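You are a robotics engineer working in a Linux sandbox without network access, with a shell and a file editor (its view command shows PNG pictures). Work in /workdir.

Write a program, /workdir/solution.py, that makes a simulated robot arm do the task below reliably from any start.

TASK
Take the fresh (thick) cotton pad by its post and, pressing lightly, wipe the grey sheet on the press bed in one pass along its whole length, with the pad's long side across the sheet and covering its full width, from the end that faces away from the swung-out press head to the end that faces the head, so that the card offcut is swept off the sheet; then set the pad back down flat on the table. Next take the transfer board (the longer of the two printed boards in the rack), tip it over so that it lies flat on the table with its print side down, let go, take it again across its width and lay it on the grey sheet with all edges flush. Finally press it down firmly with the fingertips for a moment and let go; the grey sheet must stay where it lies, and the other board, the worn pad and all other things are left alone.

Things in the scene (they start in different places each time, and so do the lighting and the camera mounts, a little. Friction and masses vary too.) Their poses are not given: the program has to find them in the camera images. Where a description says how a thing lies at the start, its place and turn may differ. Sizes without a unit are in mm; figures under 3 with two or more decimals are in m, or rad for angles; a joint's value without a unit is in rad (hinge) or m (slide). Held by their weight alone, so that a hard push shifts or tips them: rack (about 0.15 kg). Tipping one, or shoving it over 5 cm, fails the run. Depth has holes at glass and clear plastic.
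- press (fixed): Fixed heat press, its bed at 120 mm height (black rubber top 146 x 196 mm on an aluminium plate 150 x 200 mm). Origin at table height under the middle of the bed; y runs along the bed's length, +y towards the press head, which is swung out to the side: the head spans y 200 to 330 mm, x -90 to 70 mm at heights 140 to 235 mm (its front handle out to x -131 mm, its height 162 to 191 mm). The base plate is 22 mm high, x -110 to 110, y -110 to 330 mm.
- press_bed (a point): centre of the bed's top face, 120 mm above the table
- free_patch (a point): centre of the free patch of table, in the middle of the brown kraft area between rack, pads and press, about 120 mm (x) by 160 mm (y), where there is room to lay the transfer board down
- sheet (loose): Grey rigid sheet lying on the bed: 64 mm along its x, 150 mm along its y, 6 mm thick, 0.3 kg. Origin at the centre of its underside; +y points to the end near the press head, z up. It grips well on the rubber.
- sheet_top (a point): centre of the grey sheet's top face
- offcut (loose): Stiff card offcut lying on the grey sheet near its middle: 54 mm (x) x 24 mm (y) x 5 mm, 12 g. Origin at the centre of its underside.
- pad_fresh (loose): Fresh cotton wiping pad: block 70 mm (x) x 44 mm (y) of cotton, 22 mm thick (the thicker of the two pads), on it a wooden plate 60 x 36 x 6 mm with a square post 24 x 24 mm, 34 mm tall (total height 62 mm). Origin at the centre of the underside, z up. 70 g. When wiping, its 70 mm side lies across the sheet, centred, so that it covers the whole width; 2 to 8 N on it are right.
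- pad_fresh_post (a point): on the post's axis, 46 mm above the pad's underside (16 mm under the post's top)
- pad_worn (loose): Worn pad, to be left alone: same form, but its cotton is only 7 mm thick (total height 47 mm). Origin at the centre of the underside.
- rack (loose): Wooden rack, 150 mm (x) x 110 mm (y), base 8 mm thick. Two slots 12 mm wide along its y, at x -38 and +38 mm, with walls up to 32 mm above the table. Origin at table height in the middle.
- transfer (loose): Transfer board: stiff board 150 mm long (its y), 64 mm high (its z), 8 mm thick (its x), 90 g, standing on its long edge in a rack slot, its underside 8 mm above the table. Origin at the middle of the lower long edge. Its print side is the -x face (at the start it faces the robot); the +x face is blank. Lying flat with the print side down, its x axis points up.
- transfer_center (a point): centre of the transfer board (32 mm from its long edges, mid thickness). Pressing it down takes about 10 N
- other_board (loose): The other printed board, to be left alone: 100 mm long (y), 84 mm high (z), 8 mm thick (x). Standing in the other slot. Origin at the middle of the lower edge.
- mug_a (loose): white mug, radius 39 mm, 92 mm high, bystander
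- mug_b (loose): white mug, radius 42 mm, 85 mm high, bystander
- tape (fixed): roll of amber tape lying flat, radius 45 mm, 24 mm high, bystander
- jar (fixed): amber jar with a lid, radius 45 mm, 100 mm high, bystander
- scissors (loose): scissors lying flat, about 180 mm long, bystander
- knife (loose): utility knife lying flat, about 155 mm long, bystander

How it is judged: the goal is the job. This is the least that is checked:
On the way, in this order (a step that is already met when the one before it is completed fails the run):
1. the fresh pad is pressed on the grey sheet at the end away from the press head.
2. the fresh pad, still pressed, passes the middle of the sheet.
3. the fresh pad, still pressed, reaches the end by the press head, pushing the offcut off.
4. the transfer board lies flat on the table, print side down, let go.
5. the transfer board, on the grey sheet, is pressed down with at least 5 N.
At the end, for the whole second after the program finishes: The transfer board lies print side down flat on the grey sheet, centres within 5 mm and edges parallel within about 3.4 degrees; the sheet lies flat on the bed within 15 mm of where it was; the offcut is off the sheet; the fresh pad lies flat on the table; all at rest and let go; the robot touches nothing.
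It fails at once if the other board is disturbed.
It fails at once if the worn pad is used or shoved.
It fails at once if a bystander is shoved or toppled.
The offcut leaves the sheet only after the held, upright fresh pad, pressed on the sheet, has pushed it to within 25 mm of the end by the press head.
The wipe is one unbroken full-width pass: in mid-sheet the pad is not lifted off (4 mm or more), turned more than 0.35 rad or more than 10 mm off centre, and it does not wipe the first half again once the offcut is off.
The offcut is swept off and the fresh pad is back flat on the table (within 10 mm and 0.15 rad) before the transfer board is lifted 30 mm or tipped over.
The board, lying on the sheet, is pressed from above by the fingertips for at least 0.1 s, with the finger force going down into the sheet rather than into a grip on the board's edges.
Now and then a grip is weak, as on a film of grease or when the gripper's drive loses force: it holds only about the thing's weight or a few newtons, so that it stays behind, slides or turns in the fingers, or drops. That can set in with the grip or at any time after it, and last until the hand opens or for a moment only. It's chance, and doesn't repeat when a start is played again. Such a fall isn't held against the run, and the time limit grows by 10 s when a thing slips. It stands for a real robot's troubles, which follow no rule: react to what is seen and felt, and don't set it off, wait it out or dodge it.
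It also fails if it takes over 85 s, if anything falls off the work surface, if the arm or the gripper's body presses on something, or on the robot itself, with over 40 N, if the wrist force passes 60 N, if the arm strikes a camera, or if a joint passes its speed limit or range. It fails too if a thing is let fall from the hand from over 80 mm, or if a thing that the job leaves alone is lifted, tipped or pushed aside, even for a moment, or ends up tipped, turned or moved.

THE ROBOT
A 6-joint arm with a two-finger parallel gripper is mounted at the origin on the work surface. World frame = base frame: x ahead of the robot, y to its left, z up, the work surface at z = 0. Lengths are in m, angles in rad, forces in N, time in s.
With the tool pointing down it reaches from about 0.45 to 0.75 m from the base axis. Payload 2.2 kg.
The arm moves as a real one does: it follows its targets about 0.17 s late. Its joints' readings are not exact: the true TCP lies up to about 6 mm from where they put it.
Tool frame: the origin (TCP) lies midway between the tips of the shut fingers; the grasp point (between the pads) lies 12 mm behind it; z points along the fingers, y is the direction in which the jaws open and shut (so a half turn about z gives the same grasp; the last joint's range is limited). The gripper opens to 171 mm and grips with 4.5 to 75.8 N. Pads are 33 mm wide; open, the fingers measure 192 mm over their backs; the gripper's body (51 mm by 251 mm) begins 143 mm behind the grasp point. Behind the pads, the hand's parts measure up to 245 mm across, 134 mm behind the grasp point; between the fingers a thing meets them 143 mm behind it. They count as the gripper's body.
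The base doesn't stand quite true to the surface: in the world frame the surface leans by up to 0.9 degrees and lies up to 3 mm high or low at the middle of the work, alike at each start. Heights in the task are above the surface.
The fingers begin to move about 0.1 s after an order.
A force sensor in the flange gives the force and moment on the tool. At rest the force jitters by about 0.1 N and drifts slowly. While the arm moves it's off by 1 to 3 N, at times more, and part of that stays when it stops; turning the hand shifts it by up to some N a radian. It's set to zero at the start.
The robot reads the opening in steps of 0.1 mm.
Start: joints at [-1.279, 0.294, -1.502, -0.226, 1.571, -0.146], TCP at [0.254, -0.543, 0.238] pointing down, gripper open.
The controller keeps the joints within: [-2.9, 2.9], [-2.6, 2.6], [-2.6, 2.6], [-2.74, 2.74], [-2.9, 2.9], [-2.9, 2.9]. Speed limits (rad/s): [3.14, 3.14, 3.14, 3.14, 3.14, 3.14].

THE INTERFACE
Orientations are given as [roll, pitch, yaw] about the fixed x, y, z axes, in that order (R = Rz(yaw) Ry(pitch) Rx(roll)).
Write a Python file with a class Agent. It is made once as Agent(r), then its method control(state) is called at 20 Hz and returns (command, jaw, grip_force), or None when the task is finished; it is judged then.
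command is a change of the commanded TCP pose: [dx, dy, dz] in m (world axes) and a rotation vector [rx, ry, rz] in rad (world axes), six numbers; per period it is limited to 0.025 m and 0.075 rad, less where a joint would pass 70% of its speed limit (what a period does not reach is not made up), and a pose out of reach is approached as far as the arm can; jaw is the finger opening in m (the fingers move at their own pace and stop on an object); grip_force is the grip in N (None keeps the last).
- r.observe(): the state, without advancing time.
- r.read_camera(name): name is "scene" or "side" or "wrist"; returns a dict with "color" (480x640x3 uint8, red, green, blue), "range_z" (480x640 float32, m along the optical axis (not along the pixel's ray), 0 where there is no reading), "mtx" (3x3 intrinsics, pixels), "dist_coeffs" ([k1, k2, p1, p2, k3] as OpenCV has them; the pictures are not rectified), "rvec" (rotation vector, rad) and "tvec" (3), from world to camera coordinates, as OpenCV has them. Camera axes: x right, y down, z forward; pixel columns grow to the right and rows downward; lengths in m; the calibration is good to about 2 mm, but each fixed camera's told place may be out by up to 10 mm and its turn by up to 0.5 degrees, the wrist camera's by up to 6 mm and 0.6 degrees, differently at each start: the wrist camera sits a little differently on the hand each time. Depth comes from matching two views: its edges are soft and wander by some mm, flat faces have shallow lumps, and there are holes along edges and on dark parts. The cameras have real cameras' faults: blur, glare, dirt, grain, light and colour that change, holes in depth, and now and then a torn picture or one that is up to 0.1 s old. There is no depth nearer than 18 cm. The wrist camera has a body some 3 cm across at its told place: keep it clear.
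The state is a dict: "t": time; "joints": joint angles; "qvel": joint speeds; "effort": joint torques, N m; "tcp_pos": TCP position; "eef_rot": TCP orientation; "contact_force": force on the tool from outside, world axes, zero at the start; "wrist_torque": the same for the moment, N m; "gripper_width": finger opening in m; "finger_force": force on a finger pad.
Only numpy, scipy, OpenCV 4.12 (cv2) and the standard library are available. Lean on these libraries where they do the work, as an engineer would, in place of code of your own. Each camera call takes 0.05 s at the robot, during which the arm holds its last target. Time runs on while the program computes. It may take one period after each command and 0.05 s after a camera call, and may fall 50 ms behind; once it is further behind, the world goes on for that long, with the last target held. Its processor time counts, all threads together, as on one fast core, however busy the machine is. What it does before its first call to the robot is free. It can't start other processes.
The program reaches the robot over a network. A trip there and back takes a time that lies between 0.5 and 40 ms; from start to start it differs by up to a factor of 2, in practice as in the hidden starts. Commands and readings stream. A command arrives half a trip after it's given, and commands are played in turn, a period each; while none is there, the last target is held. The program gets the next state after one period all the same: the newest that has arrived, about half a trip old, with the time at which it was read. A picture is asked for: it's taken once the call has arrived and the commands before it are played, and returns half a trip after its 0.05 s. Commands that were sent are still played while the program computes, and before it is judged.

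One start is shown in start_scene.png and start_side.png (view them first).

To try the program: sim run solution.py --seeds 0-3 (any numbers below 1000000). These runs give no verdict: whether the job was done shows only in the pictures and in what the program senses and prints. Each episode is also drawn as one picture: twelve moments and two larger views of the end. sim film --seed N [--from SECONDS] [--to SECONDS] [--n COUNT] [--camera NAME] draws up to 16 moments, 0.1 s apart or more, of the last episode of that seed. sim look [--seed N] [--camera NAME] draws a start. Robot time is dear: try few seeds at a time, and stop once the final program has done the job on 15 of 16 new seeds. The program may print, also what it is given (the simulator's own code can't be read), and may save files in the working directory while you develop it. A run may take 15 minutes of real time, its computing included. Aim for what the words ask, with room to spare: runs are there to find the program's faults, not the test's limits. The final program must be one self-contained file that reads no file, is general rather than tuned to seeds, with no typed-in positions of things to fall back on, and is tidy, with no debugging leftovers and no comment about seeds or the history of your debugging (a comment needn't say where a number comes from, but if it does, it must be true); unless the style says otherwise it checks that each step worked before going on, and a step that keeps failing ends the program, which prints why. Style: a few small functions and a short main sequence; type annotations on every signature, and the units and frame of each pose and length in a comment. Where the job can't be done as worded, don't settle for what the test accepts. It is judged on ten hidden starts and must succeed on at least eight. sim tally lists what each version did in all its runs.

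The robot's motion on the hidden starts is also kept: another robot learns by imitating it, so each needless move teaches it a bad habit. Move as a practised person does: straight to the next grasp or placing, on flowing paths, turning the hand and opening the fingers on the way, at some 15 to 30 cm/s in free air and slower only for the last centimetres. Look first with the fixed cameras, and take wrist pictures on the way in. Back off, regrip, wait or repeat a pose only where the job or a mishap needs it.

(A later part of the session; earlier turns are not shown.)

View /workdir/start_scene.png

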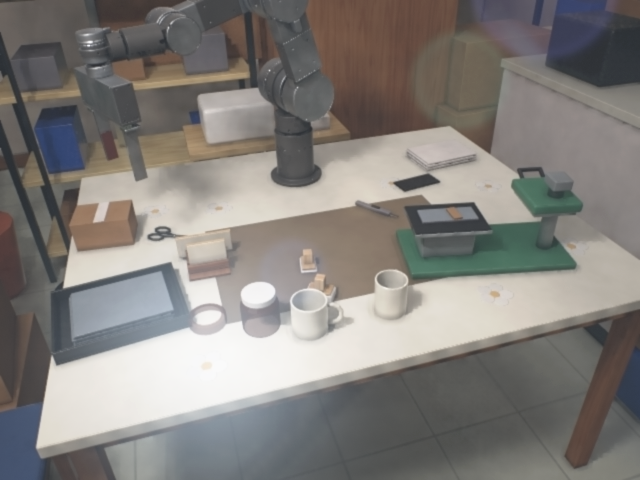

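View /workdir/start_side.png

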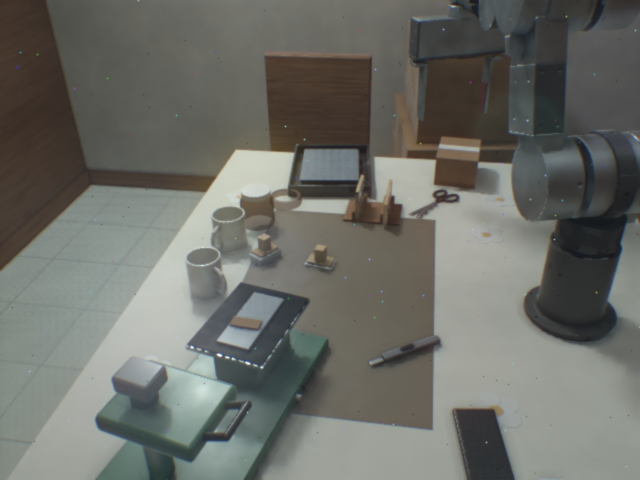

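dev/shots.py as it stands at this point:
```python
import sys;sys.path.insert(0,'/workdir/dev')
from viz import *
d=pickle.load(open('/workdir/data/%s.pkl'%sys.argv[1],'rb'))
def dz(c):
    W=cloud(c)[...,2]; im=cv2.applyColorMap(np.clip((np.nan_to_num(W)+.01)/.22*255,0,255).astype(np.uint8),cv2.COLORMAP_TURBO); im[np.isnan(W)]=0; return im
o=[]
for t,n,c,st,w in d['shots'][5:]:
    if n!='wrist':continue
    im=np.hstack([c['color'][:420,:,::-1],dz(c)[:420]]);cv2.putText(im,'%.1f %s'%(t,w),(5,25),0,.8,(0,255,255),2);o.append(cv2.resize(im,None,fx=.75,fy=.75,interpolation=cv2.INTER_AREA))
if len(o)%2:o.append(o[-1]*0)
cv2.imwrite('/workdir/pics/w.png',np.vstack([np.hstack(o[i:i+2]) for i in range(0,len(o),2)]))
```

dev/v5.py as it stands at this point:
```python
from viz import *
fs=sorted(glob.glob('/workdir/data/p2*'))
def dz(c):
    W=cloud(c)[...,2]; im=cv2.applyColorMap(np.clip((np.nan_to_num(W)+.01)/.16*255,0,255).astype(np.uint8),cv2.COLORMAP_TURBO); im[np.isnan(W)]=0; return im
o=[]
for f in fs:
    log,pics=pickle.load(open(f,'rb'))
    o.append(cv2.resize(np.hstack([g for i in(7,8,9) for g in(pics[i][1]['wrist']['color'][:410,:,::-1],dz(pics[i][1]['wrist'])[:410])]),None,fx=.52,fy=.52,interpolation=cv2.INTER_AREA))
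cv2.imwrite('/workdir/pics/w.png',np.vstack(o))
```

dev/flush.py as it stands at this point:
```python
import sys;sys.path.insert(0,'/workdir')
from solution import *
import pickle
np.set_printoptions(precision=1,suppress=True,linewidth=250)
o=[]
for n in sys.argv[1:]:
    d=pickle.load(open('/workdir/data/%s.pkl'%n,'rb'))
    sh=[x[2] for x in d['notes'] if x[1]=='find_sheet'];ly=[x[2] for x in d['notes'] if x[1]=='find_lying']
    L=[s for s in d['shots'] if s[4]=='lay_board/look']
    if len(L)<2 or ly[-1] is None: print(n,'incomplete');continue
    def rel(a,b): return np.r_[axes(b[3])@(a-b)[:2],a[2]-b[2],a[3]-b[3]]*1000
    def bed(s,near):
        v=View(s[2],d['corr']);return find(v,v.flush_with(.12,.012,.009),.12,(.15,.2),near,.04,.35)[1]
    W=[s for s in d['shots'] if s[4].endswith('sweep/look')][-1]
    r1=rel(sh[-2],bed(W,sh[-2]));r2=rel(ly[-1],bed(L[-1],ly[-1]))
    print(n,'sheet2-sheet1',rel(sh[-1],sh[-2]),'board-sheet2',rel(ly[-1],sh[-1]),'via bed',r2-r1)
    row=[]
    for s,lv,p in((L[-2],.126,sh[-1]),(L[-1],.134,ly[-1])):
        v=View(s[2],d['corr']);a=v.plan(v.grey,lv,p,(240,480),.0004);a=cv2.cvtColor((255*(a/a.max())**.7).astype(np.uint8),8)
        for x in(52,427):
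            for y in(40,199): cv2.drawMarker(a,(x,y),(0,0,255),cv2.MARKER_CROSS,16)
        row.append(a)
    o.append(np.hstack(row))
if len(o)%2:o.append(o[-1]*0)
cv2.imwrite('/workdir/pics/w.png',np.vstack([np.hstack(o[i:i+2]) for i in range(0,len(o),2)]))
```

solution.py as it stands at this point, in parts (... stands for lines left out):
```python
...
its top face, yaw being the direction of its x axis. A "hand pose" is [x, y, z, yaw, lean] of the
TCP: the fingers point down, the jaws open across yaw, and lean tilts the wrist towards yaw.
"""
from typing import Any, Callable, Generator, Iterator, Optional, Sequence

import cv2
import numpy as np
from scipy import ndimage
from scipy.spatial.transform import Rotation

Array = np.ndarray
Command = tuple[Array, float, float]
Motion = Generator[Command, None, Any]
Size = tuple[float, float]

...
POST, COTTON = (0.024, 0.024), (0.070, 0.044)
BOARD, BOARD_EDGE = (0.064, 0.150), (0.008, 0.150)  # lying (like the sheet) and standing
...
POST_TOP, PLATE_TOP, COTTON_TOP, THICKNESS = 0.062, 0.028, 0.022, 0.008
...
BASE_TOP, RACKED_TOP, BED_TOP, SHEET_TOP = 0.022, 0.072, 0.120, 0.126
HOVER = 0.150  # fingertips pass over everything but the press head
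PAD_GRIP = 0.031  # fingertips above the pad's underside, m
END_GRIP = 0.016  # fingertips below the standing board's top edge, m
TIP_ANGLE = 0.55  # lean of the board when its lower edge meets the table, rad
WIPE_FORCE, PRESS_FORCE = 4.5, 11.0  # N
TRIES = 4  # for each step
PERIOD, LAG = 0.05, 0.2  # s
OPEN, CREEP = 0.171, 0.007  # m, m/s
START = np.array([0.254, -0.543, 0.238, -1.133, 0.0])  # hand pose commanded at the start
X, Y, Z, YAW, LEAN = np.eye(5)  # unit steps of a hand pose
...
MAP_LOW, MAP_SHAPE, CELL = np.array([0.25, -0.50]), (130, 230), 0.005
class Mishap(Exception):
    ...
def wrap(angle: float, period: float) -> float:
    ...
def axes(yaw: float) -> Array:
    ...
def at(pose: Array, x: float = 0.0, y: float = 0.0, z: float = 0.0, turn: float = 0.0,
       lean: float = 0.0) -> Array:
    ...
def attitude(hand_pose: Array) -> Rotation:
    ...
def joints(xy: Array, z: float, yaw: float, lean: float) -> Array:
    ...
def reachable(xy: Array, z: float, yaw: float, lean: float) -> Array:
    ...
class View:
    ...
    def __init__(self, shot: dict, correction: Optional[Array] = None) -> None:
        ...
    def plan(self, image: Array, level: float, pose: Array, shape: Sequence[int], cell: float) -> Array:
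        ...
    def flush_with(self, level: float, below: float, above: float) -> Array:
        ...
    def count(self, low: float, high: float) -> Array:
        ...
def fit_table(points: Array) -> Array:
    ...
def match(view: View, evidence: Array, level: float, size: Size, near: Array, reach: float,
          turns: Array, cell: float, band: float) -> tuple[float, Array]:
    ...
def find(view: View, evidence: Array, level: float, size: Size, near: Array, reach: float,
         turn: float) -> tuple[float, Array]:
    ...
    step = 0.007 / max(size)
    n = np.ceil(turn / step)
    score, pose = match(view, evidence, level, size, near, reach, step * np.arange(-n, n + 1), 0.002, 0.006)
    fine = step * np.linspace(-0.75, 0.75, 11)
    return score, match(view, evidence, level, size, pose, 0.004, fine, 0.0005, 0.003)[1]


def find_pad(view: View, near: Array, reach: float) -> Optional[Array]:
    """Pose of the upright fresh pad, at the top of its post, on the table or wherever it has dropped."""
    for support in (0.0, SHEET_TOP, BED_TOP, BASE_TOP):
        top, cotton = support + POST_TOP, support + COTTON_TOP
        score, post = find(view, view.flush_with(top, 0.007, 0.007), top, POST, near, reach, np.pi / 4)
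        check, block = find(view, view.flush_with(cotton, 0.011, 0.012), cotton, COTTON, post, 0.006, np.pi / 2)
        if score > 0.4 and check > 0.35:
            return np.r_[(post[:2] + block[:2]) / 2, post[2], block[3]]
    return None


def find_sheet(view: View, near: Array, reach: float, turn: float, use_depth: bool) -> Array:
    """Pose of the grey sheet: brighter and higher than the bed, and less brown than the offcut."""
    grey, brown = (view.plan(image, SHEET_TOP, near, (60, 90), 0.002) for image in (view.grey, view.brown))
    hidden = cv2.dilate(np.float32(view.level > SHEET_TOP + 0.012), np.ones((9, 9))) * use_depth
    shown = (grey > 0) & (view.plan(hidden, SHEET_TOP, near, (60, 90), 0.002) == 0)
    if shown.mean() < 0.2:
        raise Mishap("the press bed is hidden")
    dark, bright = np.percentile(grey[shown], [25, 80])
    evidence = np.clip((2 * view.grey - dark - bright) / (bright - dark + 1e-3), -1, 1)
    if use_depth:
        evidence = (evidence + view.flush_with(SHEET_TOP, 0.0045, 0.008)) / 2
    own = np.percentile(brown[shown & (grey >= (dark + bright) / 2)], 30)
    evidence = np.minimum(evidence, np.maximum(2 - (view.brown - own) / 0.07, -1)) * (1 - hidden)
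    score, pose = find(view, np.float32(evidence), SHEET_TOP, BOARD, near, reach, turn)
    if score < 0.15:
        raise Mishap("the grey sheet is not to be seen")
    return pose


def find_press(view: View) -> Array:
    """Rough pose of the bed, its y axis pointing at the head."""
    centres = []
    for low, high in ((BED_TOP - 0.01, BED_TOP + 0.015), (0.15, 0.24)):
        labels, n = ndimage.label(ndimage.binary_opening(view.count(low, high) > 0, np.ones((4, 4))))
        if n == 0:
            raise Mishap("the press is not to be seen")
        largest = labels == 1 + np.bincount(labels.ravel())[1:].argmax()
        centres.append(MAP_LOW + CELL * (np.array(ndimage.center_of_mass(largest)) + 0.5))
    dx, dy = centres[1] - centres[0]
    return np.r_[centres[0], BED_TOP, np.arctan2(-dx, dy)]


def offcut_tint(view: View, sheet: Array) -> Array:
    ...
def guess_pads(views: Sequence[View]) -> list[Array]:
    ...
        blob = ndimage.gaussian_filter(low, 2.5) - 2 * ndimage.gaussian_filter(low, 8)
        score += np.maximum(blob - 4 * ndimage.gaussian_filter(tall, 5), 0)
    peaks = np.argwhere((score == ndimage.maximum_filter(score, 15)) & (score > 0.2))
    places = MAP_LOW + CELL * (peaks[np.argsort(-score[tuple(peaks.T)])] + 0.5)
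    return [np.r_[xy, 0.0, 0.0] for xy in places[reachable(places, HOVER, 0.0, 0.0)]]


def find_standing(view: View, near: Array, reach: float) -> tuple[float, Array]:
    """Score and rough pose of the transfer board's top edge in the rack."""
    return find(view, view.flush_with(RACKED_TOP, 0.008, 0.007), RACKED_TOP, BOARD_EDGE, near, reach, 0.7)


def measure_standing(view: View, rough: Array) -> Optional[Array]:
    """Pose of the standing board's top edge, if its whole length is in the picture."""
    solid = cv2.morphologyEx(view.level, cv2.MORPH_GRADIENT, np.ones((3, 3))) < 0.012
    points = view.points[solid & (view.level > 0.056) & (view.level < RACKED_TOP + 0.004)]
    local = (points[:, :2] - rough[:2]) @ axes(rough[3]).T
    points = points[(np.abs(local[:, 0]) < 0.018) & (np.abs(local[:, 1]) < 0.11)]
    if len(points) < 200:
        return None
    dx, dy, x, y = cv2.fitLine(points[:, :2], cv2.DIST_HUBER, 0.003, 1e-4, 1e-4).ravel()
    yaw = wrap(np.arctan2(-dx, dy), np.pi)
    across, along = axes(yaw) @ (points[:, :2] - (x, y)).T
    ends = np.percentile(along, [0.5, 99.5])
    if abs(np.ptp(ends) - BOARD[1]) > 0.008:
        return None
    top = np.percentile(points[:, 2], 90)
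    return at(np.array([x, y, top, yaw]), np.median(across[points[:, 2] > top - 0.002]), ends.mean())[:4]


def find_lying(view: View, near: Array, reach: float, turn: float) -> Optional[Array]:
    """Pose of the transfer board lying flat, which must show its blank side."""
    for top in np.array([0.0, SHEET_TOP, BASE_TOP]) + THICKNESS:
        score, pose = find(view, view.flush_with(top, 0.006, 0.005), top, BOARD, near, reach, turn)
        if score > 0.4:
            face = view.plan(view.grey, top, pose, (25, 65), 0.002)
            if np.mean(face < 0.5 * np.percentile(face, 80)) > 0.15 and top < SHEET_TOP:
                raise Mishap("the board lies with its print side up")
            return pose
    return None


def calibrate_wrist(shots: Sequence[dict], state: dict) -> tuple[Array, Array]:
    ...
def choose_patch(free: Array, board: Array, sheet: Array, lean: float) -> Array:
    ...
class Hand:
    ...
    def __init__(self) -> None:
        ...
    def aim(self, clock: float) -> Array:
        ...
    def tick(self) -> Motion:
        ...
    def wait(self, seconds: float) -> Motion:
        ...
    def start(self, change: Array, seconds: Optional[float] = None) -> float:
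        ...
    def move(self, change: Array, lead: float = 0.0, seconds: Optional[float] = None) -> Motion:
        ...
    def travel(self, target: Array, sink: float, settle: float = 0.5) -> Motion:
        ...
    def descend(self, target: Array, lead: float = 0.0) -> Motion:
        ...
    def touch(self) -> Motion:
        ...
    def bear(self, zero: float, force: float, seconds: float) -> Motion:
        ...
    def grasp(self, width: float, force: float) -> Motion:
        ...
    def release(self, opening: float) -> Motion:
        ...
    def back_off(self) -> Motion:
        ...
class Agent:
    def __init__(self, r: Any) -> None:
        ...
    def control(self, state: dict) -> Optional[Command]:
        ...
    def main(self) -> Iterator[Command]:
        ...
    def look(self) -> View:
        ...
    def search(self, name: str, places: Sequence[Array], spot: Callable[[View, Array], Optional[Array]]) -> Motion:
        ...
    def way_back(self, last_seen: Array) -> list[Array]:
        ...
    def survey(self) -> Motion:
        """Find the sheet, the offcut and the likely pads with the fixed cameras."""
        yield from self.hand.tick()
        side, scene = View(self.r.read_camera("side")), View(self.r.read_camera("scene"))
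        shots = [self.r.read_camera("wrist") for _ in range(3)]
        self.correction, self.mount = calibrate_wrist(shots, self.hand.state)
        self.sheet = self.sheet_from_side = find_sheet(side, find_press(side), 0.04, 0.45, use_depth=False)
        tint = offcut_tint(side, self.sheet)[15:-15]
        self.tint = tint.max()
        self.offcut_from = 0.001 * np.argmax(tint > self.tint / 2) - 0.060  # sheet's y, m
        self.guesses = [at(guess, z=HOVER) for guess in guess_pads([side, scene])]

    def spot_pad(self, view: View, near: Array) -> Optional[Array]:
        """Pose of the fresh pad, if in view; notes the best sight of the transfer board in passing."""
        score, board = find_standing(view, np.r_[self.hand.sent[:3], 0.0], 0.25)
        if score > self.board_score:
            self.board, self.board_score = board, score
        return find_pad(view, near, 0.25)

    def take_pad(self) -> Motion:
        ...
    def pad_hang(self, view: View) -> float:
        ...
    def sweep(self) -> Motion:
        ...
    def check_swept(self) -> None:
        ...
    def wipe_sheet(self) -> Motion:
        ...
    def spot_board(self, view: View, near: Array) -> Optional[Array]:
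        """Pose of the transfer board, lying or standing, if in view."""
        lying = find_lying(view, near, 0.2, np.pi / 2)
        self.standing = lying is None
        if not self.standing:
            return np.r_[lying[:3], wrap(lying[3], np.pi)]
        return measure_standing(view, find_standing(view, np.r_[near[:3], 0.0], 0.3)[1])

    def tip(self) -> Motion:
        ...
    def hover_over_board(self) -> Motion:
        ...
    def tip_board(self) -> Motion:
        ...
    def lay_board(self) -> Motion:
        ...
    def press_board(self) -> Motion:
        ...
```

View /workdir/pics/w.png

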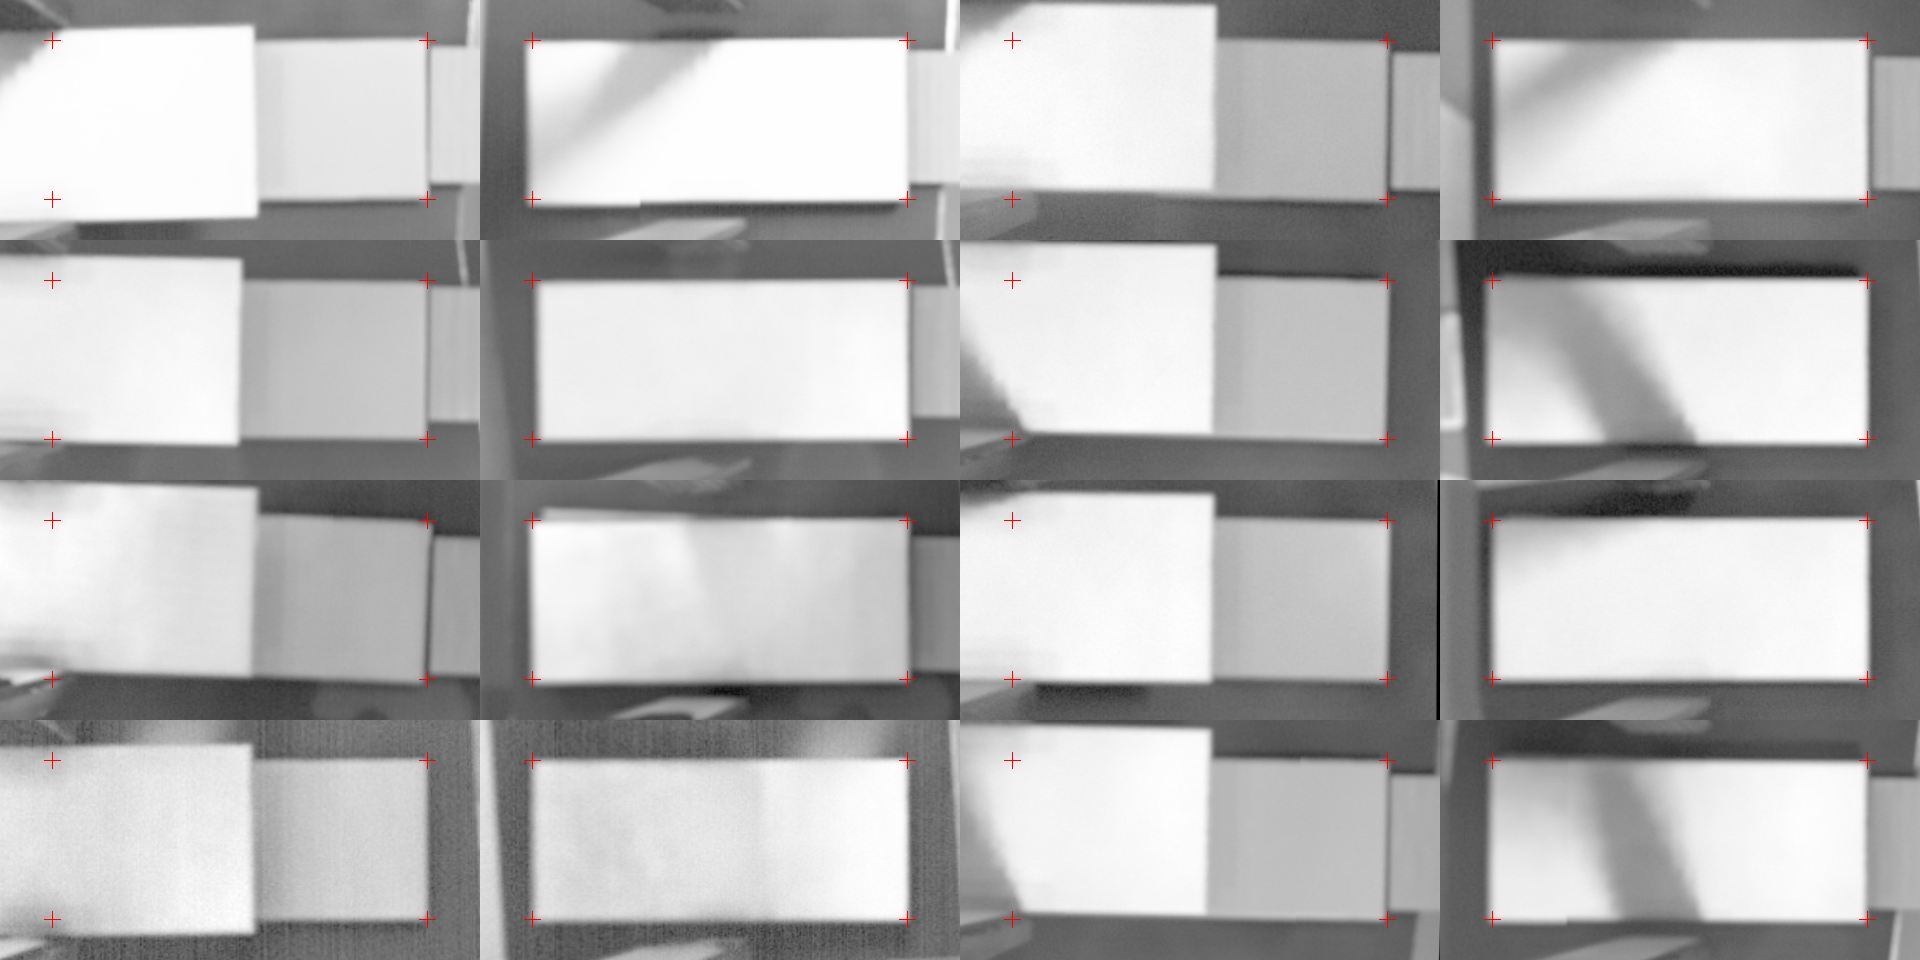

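```bash
cd /workdir; cat > dev/t5.py <<'E'
import sys;sys.path.insert(0,'/workdir')
from solution import *
import pickle
np.set_printoptions(precision=1,suppress=True,linewidth=250)
o=[]
for n in sys.argv[1:]:
    d=pickle.load(open('/workdir/data/%s.pkl'%n,'rb'))
    s=[s for s in d['shots'] if s[4].endswith('tip/look')][0]
    true=[x[2] for x in d['notes'] if x[1]=='measure_standing' and x[2] is not None][-1]
    print(n,'true',true*1000,[(round(x[0],1),round(x[2][0],2),x[2][1]*1000) for x in d['notes'] if x[1]=='find_standing'][:3])
    v=View(s[2],d['corr']);h=cv2.applyColorMap(np.uint8(np.clip(np.nan_to_num(v.level)/.1*255,0,255)),cv2.COLORMAP_TURBO)
    o.append(np.hstack([s[2]['color'][80:330,170:470,::-1],h[80:330,170:470]]))
    # in-hand geometry
    sh=[x[2] for x in d['notes'] if x[1]=='find_sheet'][-1]
    st=[l for l in d['log'] if l[4]=='lay_board/release'][0][0]
    print('   tcp at release - sheet',axes(sh[3])@(st['tcp_pos']-sh[:3])[:2]*1000, (st['eef_rot'][2]-sh[3]-np.pi/2)*1000)
cv2.imwrite('/workdir/pics/w.png',np.vstack([np.hstack(o[i:i+2]) for i in range(0,len(o),2)]))
E
python3 dev/t5.py $(cat dev/names) | sed 's/np.float64//g;s/array//g'
```

View /workdir/pics/w.png

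```text
r_1799219817634 true [ 509.3 -234.1   70.1 -278.3] [(2.3, (0.63), ([ 507.3, -230.7,   69.4, -273. ])), (16.2, (0.47), ([ 509.8, -236.6,   70.7, -280. ]))]
   tcp at release - sheet [1.4 0. ] -0.4070841508427847
r_1799219814167 true [ 473.1 -263.4   71.1  223.6] [(2.7, (0.59), ([ 474.1, -264.3,   70.4,  212.3])), (17.2, (0.44), ([ 474.1, -264.3,   71.6,  226.3]))]
   tcp at release - sheet [ 0.3 -1.4] -0.9430490435953232
r_1799219813143 true [ 488.7 -365.6   72.  -353.3] [(2.7, (0.58), ([ 490.3, -368.6,   73.7, -366.3])), (17.3, (0.51), ([ 489.1, -367.6,   72.4, -359.3]))]
   tcp at release - sheet [1.6 0. ] -0.41780582086214935
r_1799219815667 true [ 504.1 -311.2   71.3  313.2] [(2.5, (0.64), ([ 505.8, -311.2,   69.6,  312.7])), (17.1, (0.44), ([ 505.2, -312.5,   71.3,  305.7]))]
   tcp at release - sheet [ 0.5 -1.2] -0.9139204565158376
r_1799219846105 true [ 499.9 -273.4   70.4 -449.1] [(2.8, (0.62), ([ 499.4, -274.3,   69.3, -445.7])), (17.2, (0.46), ([ 500. , -274.1,   70.4, -438.7]))]
   tcp at release - sheet [ 1.7 -0.5] -0.6695842509469863
r_1799219847487 true [ 549.1 -225.7   70.6  427.8] [(2.6, (0.61), ([ 548.8, -227.4,   69.9,  427. ])), (4.0, (0.3), ([ 843.7, -127.3,   68.3, -179.7])), (4.9, (0.32), ([ 619. , -184.4,   70.3,  427. ]))]
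   tcp at release - sheet [ 1.2 -0.5] -0.45848717241825376
r_1799219852092 true [ 401.9 -170.9   69.4  -84.4] [(2.7, (0.34), ([ 482.9, -156.1,   69.2,  -81.7])), (16.5, (0.32), ([ 481.9, -157. ,   69.5,  -95.7])), (16.9, (0.36), ([ 478.5, -192.3,   69.6,  -86.3]))]
   tcp at release - sheet [ 1.2 -0.6] -0.398723302859727
r_1799219850836 true [ 499.3 -265.8   71.1  203.8] [(2.8, (0.37), ([ 576. , -254.9,   71.3,  172.7])), (16.1, (0.36), ([ 576.4, -258.9,   71.5,  205.3])), (16.6, (0.42), ([ 500.8, -269.1,   72.3,  179.7]))]
   tcp at release - sheet [ 1.5 -0.4] -0.5501698330263594
```

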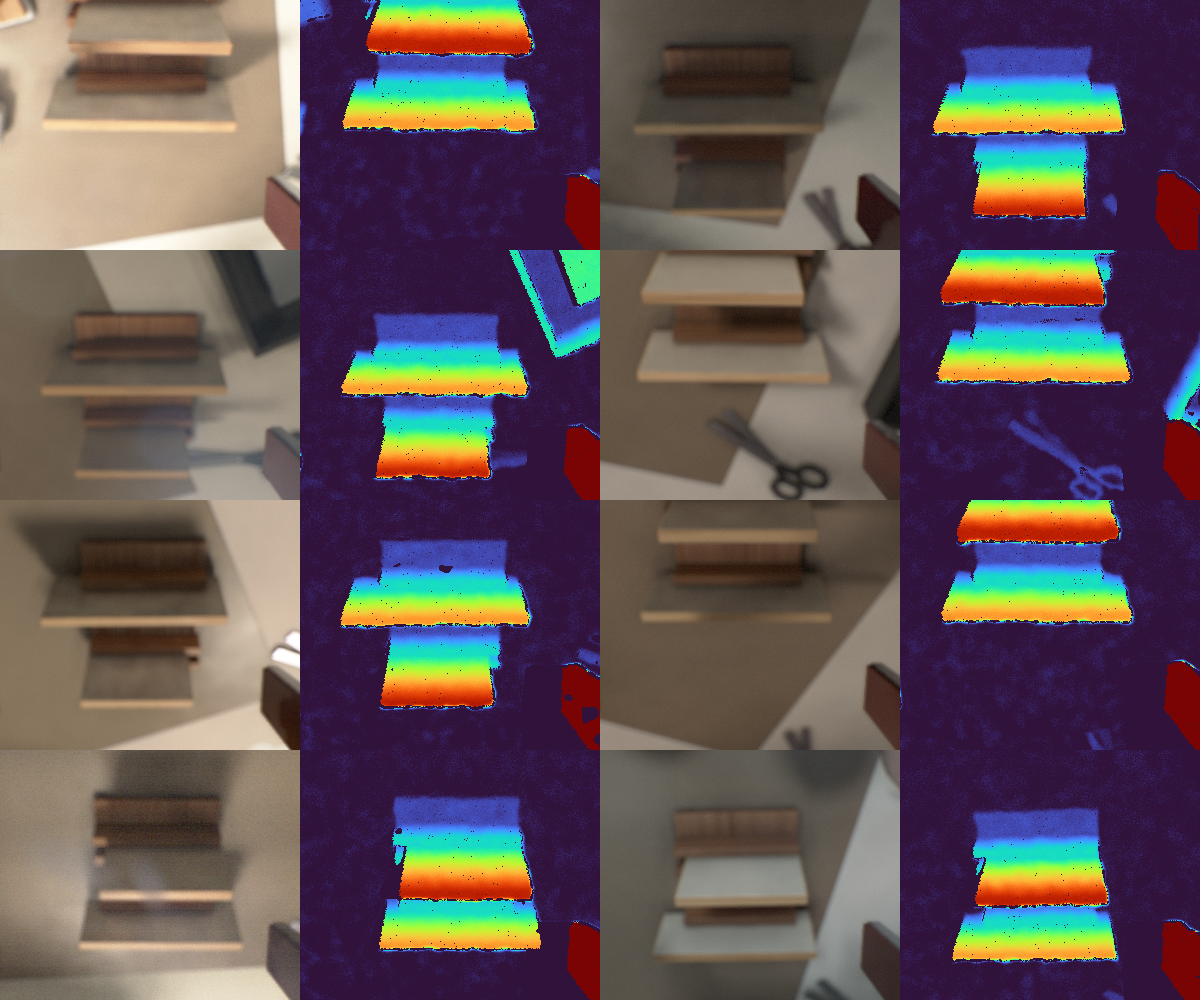

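```bash
cd /workdir; python3 - <<'E'
s=open('solution.py').read()
def rep(a,b,n=1):
    global s
    assert s.count(a)>=1,a
    s=s.replace(a,b)
def between(a,b,new):
    global s
    i=s.index(a); j=s.index(b,i) if b else len(s)
    s=s[:i]+new+s[j:]
rep("from scipy import ndimage\n","from scipy import ndimage, optimize\n")
rep('def find_pad(','''def sharpen(view: View, image: Array, level: float, pose: Array) -> Array:
    """Pose of the sheet or lying board fitted to its bright-to-dark edges; NaN pixels are left out."""
    cell, rim, piece = 0.0005, 10, 8  # m; cells searched each side of an edge; cells averaged along it
    plan = view.plan(image, level, pose, np.round(np.array(BOARD) / cell).astype(int) + 2 * rim, cell)
    rows = []  # for each piece of edge: its shift per [x, y, yaw, growth], its shift seen (m), its contrast
    for turns, (nx, ny) in enumerate(((-1, 0), (0, 1), (1, 0), (0, -1))):
        strip = np.rot90(plan, turns)[:2 * rim, rim + 4:-rim - 4]
        for i in range(0, strip.shape[1] - piece + 1, piece):
            slope = np.diff(strip[:, i:i + piece].mean(1))
            weight = np.maximum(slope - slope.max() / 2, 0)
            if weight.sum() > 0:
                along = (i + (piece - strip.shape[1]) / 2) * cell
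                shift = cell * (rim - 1 - weight @ np.arange(len(slope)) / weight.sum())
                rows.append([nx, ny, along, 1, shift, slope.max()])
    rows = np.reshape(rows, (-1, 6))
    if len(rows) < 20:
        return pose
    rows = rows[rows[:, 5] > 0.4 * np.median(rows[:, 5])]
    x, y, turn, _ = optimize.least_squares(lambda p: np.r_[rows[:, :4] @ p - rows[:, 4], 0.05 * p[:2]], np.zeros(4),
                                           loss="soft_l1", f_scale=0.0003, gtol=1e-12).x
    return at(pose, x, y, turn=turn)[:4]


def find_pad(''')
between("    dark, bright = np.percentile(grey[shown]","def find_press(",'''    dark, bright = np.percentile(grey[shown], [25, 80])
    own = np.percentile(brown[shown & (grey >= (dark + bright) / 2)], 30)
    image = (view.grey - dark) / (bright - dark + 1e-3) * np.clip(1.5 - (view.brown - own) / 0.15, 0, 1)
    evidence = np.clip(2 * image - 1, -1, 1)
    if use_depth:
        evidence = (2 * evidence + view.flush_with(SHEET_TOP, 0.0045, 0.008)) / 3
    score, pose = find(view, np.float32(evidence * (1 - hidden)), SHEET_TOP, BOARD, near, reach, turn)
    if score < 0.15:
        raise Mishap("the grey sheet is not to be seen")
    return sharpen(view, np.float32(np.where(hidden, np.nan, image)), SHEET_TOP, pose)


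''')
rep('''print side up")
            return pose''','''print side up")
            return sharpen(view, view.grey, top, pose)''')
rep('''    return find(view, view.flush_with(RACKED_TOP, 0.008, 0.007), RACKED_TOP, BOARD_EDGE, near, reach, 0.7)
''','''    evidence = view.flush_with(RACKED_TOP, 0.008, 0.007)
    taller = cv2.dilate(np.float32(view.count(RACKED_TOP + 0.009, 0.11) > 3), np.ones((5, 5)))
    cells = (view.points[evidence > 0][:, :2] - MAP_LOW) / CELL - 0.5
    evidence[evidence > 0] *= 1 - 2 * ndimage.map_coordinates(taller, cells.T, order=0)
    return find(view, evidence, RACKED_TOP, BOARD_EDGE, near, reach, 0.7)
''')
open('solution.py','w').write(s)
E
cat > dev/t6.py <<'E'
import sys;sys.path.insert(0,'/workdir')
from solution import *
import pickle,time
np.set_printoptions(precision=1,suppress=True,linewidth=250)
o=[]
def rel(a,b): return np.r_[axes(b[3])@(a-b)[:2],a[3]-b[3]]*1000
for n in sys.argv[1:]:
    d=pickle.load(open('/workdir/data/%s.pkl'%n,'rb'))
    true=[x[2] for x in d['notes'] if x[1]=='measure_standing' and x[2] is not None][-1]
    print(n)
    for s in d['shots'][4:]:
        if s[1]=='wrist' and s[0]<17.5:
            v=View(s[2],d['corr']);sc,p=find_standing(v,np.r_[s[3]['tcp_pos'],0],.3);print('    ',s[4],'%.2f'%sc,rel(p,true))
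    sh=[x[2] for x in d['notes'] if x[1]=='find_sheet'];ly=[x[2] for x in d['notes'] if x[1]=='find_lying']
    W=[s for s in d['shots'] if s[4].endswith('sweep/look')][-1];L=[s for s in d['shots'] if s[4]=='lay_board/look'];H=[s for s in d['shots'] if s[4].endswith('hover_over_board/look')][-1]
    t=time.time()
    s1=find_sheet(View(W[2],d['corr']),sh[0],.035,.1,True);t=time.time()-t;s2=find_sheet(View(L[0][2],d['corr']),s1,.015,.08,True);b=find_lying(View(L[1][2],d['corr']),s2,.02,.15)
    b0=find_lying(View(H[2],d['corr']),ly[-2],.04,.3)
    print('  s1 new-old',rel(s1,sh[1]),'s2 new-old',rel(s2,sh[2]),'s2-s1',rel(s2,s1),'b new-old',rel(b,ly[-1]),'b-s2',rel(b,s2),'b0 new-old',rel(b0,ly[-2]),round(t,3))
    T=[l for l in d['log'] if l[4]=='lay_board/touch'];print('  creep err',[(axes(s2[3])@(l[0]['tcp_pos']-l[1][:3])[:2]*1000) for l in T[::2]])
    row=[]
    for s,lv,p in((W,.126,s1),(L[0],.126,s2),(H,.008,b0),(L[1],.134,b)):
        v=View(s[2],d['corr']);a=v.plan(v.grey,lv,p,(220,480),.0004);a=cv2.cvtColor((255*(a/a.max())).astype(np.uint8),8)
        for x in(52,240,427):
            for y in(30,189): cv2.drawMarker(a,(x,y),(0,0,255),cv2.MARKER_CROSS,16)
        row.append(a)
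    o.append(np.hstack(row))
cv2.imwrite('/workdir/pics/w.png',np.vstack(o))
E
OMP_NUM_THREADS=1 OPENCV_FOR_THREADS_NUM=1 python3 dev/t6.py $(cat dev/names) | sed 's/np.float64//g;s/array//g'
```

View /workdir/pics/w.png

```text
r_1799219817634
     survey 0.36 [  40.7 -327.   411.3]
     wipe_sheet/search/look 0.62 [-2.5  2.4 -1.7]
     wipe_sheet/take_pad/look 0.41 [-1.2 62.6 31. ]
     wipe_sheet/sweep/look 0.40 [  0.3  78.7 -22.7]
     wipe_sheet/look 0.41 [-2.2 70.7 45. ]
     tip_board/tip/look 0.46 [ 1.3 -1.8 -1.7]
  s1 new-old [-0.3  0.2 -2.1] s2 new-old [ 0.4 -0.4 12.4] s2-s1 [ 0.6 -2.   2.8] b new-old [ 0.6 -1.2 12.4] b-s2 [ 1.2  1.1 -7. ] b0 new-old [-0.   0.2  2.5] 0.024
  creep err [([  0.2, -12.2]), ([-0.8, -4.5]), ([-0.5, -1.7]), ([ 1. , -0.4]), ([ 1.6, -0. ]), ([ 1.2, -0.1])]
r_1799219814167
     survey 0.29 [ -53.4 -226.1 -596.9]
     wipe_sheet/search/look 0.58 [ 1.  -0.8 -8.9]
     wipe_sheet/take_pad/look 0.29 [377.6 221.2 135.7]
     wipe_sheet/sweep/look 0.38 [ 515.4  294.7 -209.6]
     wipe_sheet/look 0.29 [ 376.7  134.8 -169.9]
     tip_board/tip/look 0.45 [ 0.9 -1.5  2.7]
  s1 new-old [ 0.  -0.1 -1.7] s2 new-old [ -0.6  -0.2 -18.2] s2-s1 [ 1.8 -1.1 -2.6] b new-old [0.1 0.3 2.7] b-s2 [ 1.3  0.6 21. ] b0 new-old [-0.7 -0.4  7.9] 0.021
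  creep err [([-0.2, -9.6]), ([-0.4, -2.3]), ([-0.2, -1.4]), ([ 0.4, -1.6]), ([ 0.4, -1.4])]
r_1799219813143
     survey 0.37 [ -8.7 -50.6 -31.7]
     wipe_sheet/search/look 0.56 [  2.  -17.6 -13. ]
     wipe_sheet/take_pad/look 0.28 [112.  172.1 974. ]
     wipe_sheet/sweep/look 0.28 [-36.6 621.5 407. ]
     wipe_sheet/look 0.29 [  7.2 129.3   1. ]
     tip_board/tip/look 0.50 [ 1.  -1.5 -6. ]
  s1 new-old [ 0.5  0.6 10.5] s2 new-old [-0.4 -0.1 -8.6] s2-s1 [ 0.6  0.4 -0.5] b new-old [0.3 1.2 4.7] b-s2 [2.7 1.3 6.3] b0 new-old [-0.4 -0.2  7.9] 0.02
  creep err [([ -0.3, -13.4]), ([-1.1, -4.8]), ([-0.5, -1.9]), ([ 0.7, -0.6]), ([ 1. , -0.4]), ([ 1.3, -0.1])]
r_1799219815667
     survey 0.33 [-115.1 -221.7 -180.2]
     wipe_sheet/search/look 0.65 [ 1.4 -0.3 -0.5]
     wipe_sheet/take_pad/look 0.28 [155.6 339.9  46.1]
     wipe_sheet/sweep/look 0.31 [385.8 184.4 -33.2]
     wipe_sheet/look 0.29 [401.3 103.7 -44.9]
     tip_board/tip/look 0.42 [ 0.5 -1.7 -7.5]
  s1 new-old [-0.  -0.3 -1.9] s2 new-old [ -1.3  -0.6 -26.2] s2-s1 [ 1.2 -0.8 -3.3] b new-old [ 0.4 -1.1 -2.1] b-s2 [ 2.8  0.1 31.1] b0 new-old [ 0.1 -0.2  8.3] 0.025
  creep err [([ -0.6, -11.3]), ([-1.1, -3.1]), ([-0.3, -1.4]), ([ 0.7, -1.3]), ([ 0.7, -1.2])]
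r_1799219846105
     survey 0.33 [  82.5 -260.8  589.1]
     wipe_sheet/search/look 0.62 [ 0.  -1.2  3.5]
     wipe_sheet/take_pad/look 0.28 [-13.  323.  621.8]
     wipe_sheet/sweep/look 0.27 [-26.5 282.1  54.8]
     wipe_sheet/look 0.28 [ 62.5 429.5 435.1]
     tip_board/tip/look 0.44 [ 0.2 -1.   8.1]
  s1 new-old [ -0.9  -1.2 -10.7] s2 new-old [ -2.3  -0.8 -44. ] s2-s1 [ 1.7 -1.  -0.7] b new-old [ 0.3 -0.1  2.4] b-s2 [ 4.   1.9 39.4] b0 new-old [-0.6 -0.6  0.2] 0.024
  creep err [([ -0.6, -11.6]), ([-1.2, -3.8]), ([-0.5, -1.5]), ([ 0.7, -0.8]), ([ 1.2, -0.6]), ([ 1.6, -0.4])]
r_1799219847487
     survey 0.31 [-226.7 -280.3 -294.8]
     wipe_sheet/search/look 0.64 [-0.8 -1.  -0.8]
     wipe_sheet/search/look 0.31 [ 293.5  -54.3 -775.4]
     wipe_sheet/search/look 0.28 [229.   17.  -19.4]
     wipe_sheet/take_pad/look 0.28 [  77.2  120.4 -273.8]
     wipe_sheet/sweep/look 0.28 [286.4 457.9 246.6]
     wipe_sheet/look 0.33 [  3.7 103.6  -0.8]
     tip_board/tip/look 0.47 [ 0.9 -1.2 13.2]
  s1 new-old [-0.6 -0.8 -7.7] s2 new-old [ -1.1   0.1 -20.9] s2-s1 [ 1.1  0.  -1.6] b new-old [-0.2  0.3  1.9] b-s2 [ 2.9  0.8 22.8] b0 new-old [-0.5  0.1  4.2] 0.02
  creep err [([ -0.4, -11.9]), ([-1.1, -4. ]), ([-0.5, -1.5]), ([ 0.7, -0.8]), ([ 1.3, -0.6]), ([ 1.4, -0.5])]
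r_1799219852092
     survey 0.36 [  92.7 -381.9  217.4]
     wipe_sheet/search/look 0.33 [  2.8  10.8 -41.6]
     wipe_sheet/take_pad/look 0.39 [494.6 137.2  98.4]
     wipe_sheet/sweep/look 0.47 [ 2.8 33.6 16.7]
     wipe_sheet/look 0.39 [496.7 150.3 105.4]
     tip_board/tip/look 0.33 [ 84.1 -18.3 -23. ]
     tip_board/search/look 0.31 [ 2.  12.2 -2. ]
     tip_board/search/look 0.33 [ 1.7 -1.8 -2. ]
  s1 new-old [ -1.   -0.6 -15.7] s2 new-old [ 0.2 -0.4  6.6] s2-s1 [ 1.3 -0.7  8.2] b new-old [0.2 0.1 2.5] b-s2 [  1.5   1.5 -11. ] b0 new-old [-0.3 -0.3 -2. ] 0.019
  creep err [([  0. , -12.1]), ([-0.9, -4.1]), ([-0.2, -1.6]), ([ 0.9, -0.8])]
r_1799219850836
     survey 0.34 [-101.5 -265.4  -70.8]
     wipe_sheet/search/look 0.29 [219.5  89.9 356.2]
     wipe_sheet/take_pad/look 0.30 [ 326.8   63.5 -752.1]
     wipe_sheet/sweep/look 0.32 [  6.5 104.  -42.8]
     wipe_sheet/look 0.31 [327.5 129.3 -45.1]
     tip_board/tip/look 0.42 [  1.9  -2.8 -17.1]
     tip_board/search/look 0.41 [  0.8  -3.2 -24.1]
  s1 new-old [ 0.  -0.5 -0.2] s2 new-old [ -0.7  -0.5 -13.9] s2-s1 [ 1.8 -0.   7.3] b new-old [ 0.4 -0.9 -4.1] b-s2 [ 3.   1.1 16.8] b0 new-old [0.3 0.  2.8] 0.018
  creep err [([ -0.8, -12.1]), ([-1.3, -3.8]), ([-0.5, -1.4]), ([ 0.8, -0.8]), ([ 1.2, -0.6]), ([ 1.5, -0.4])]
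```

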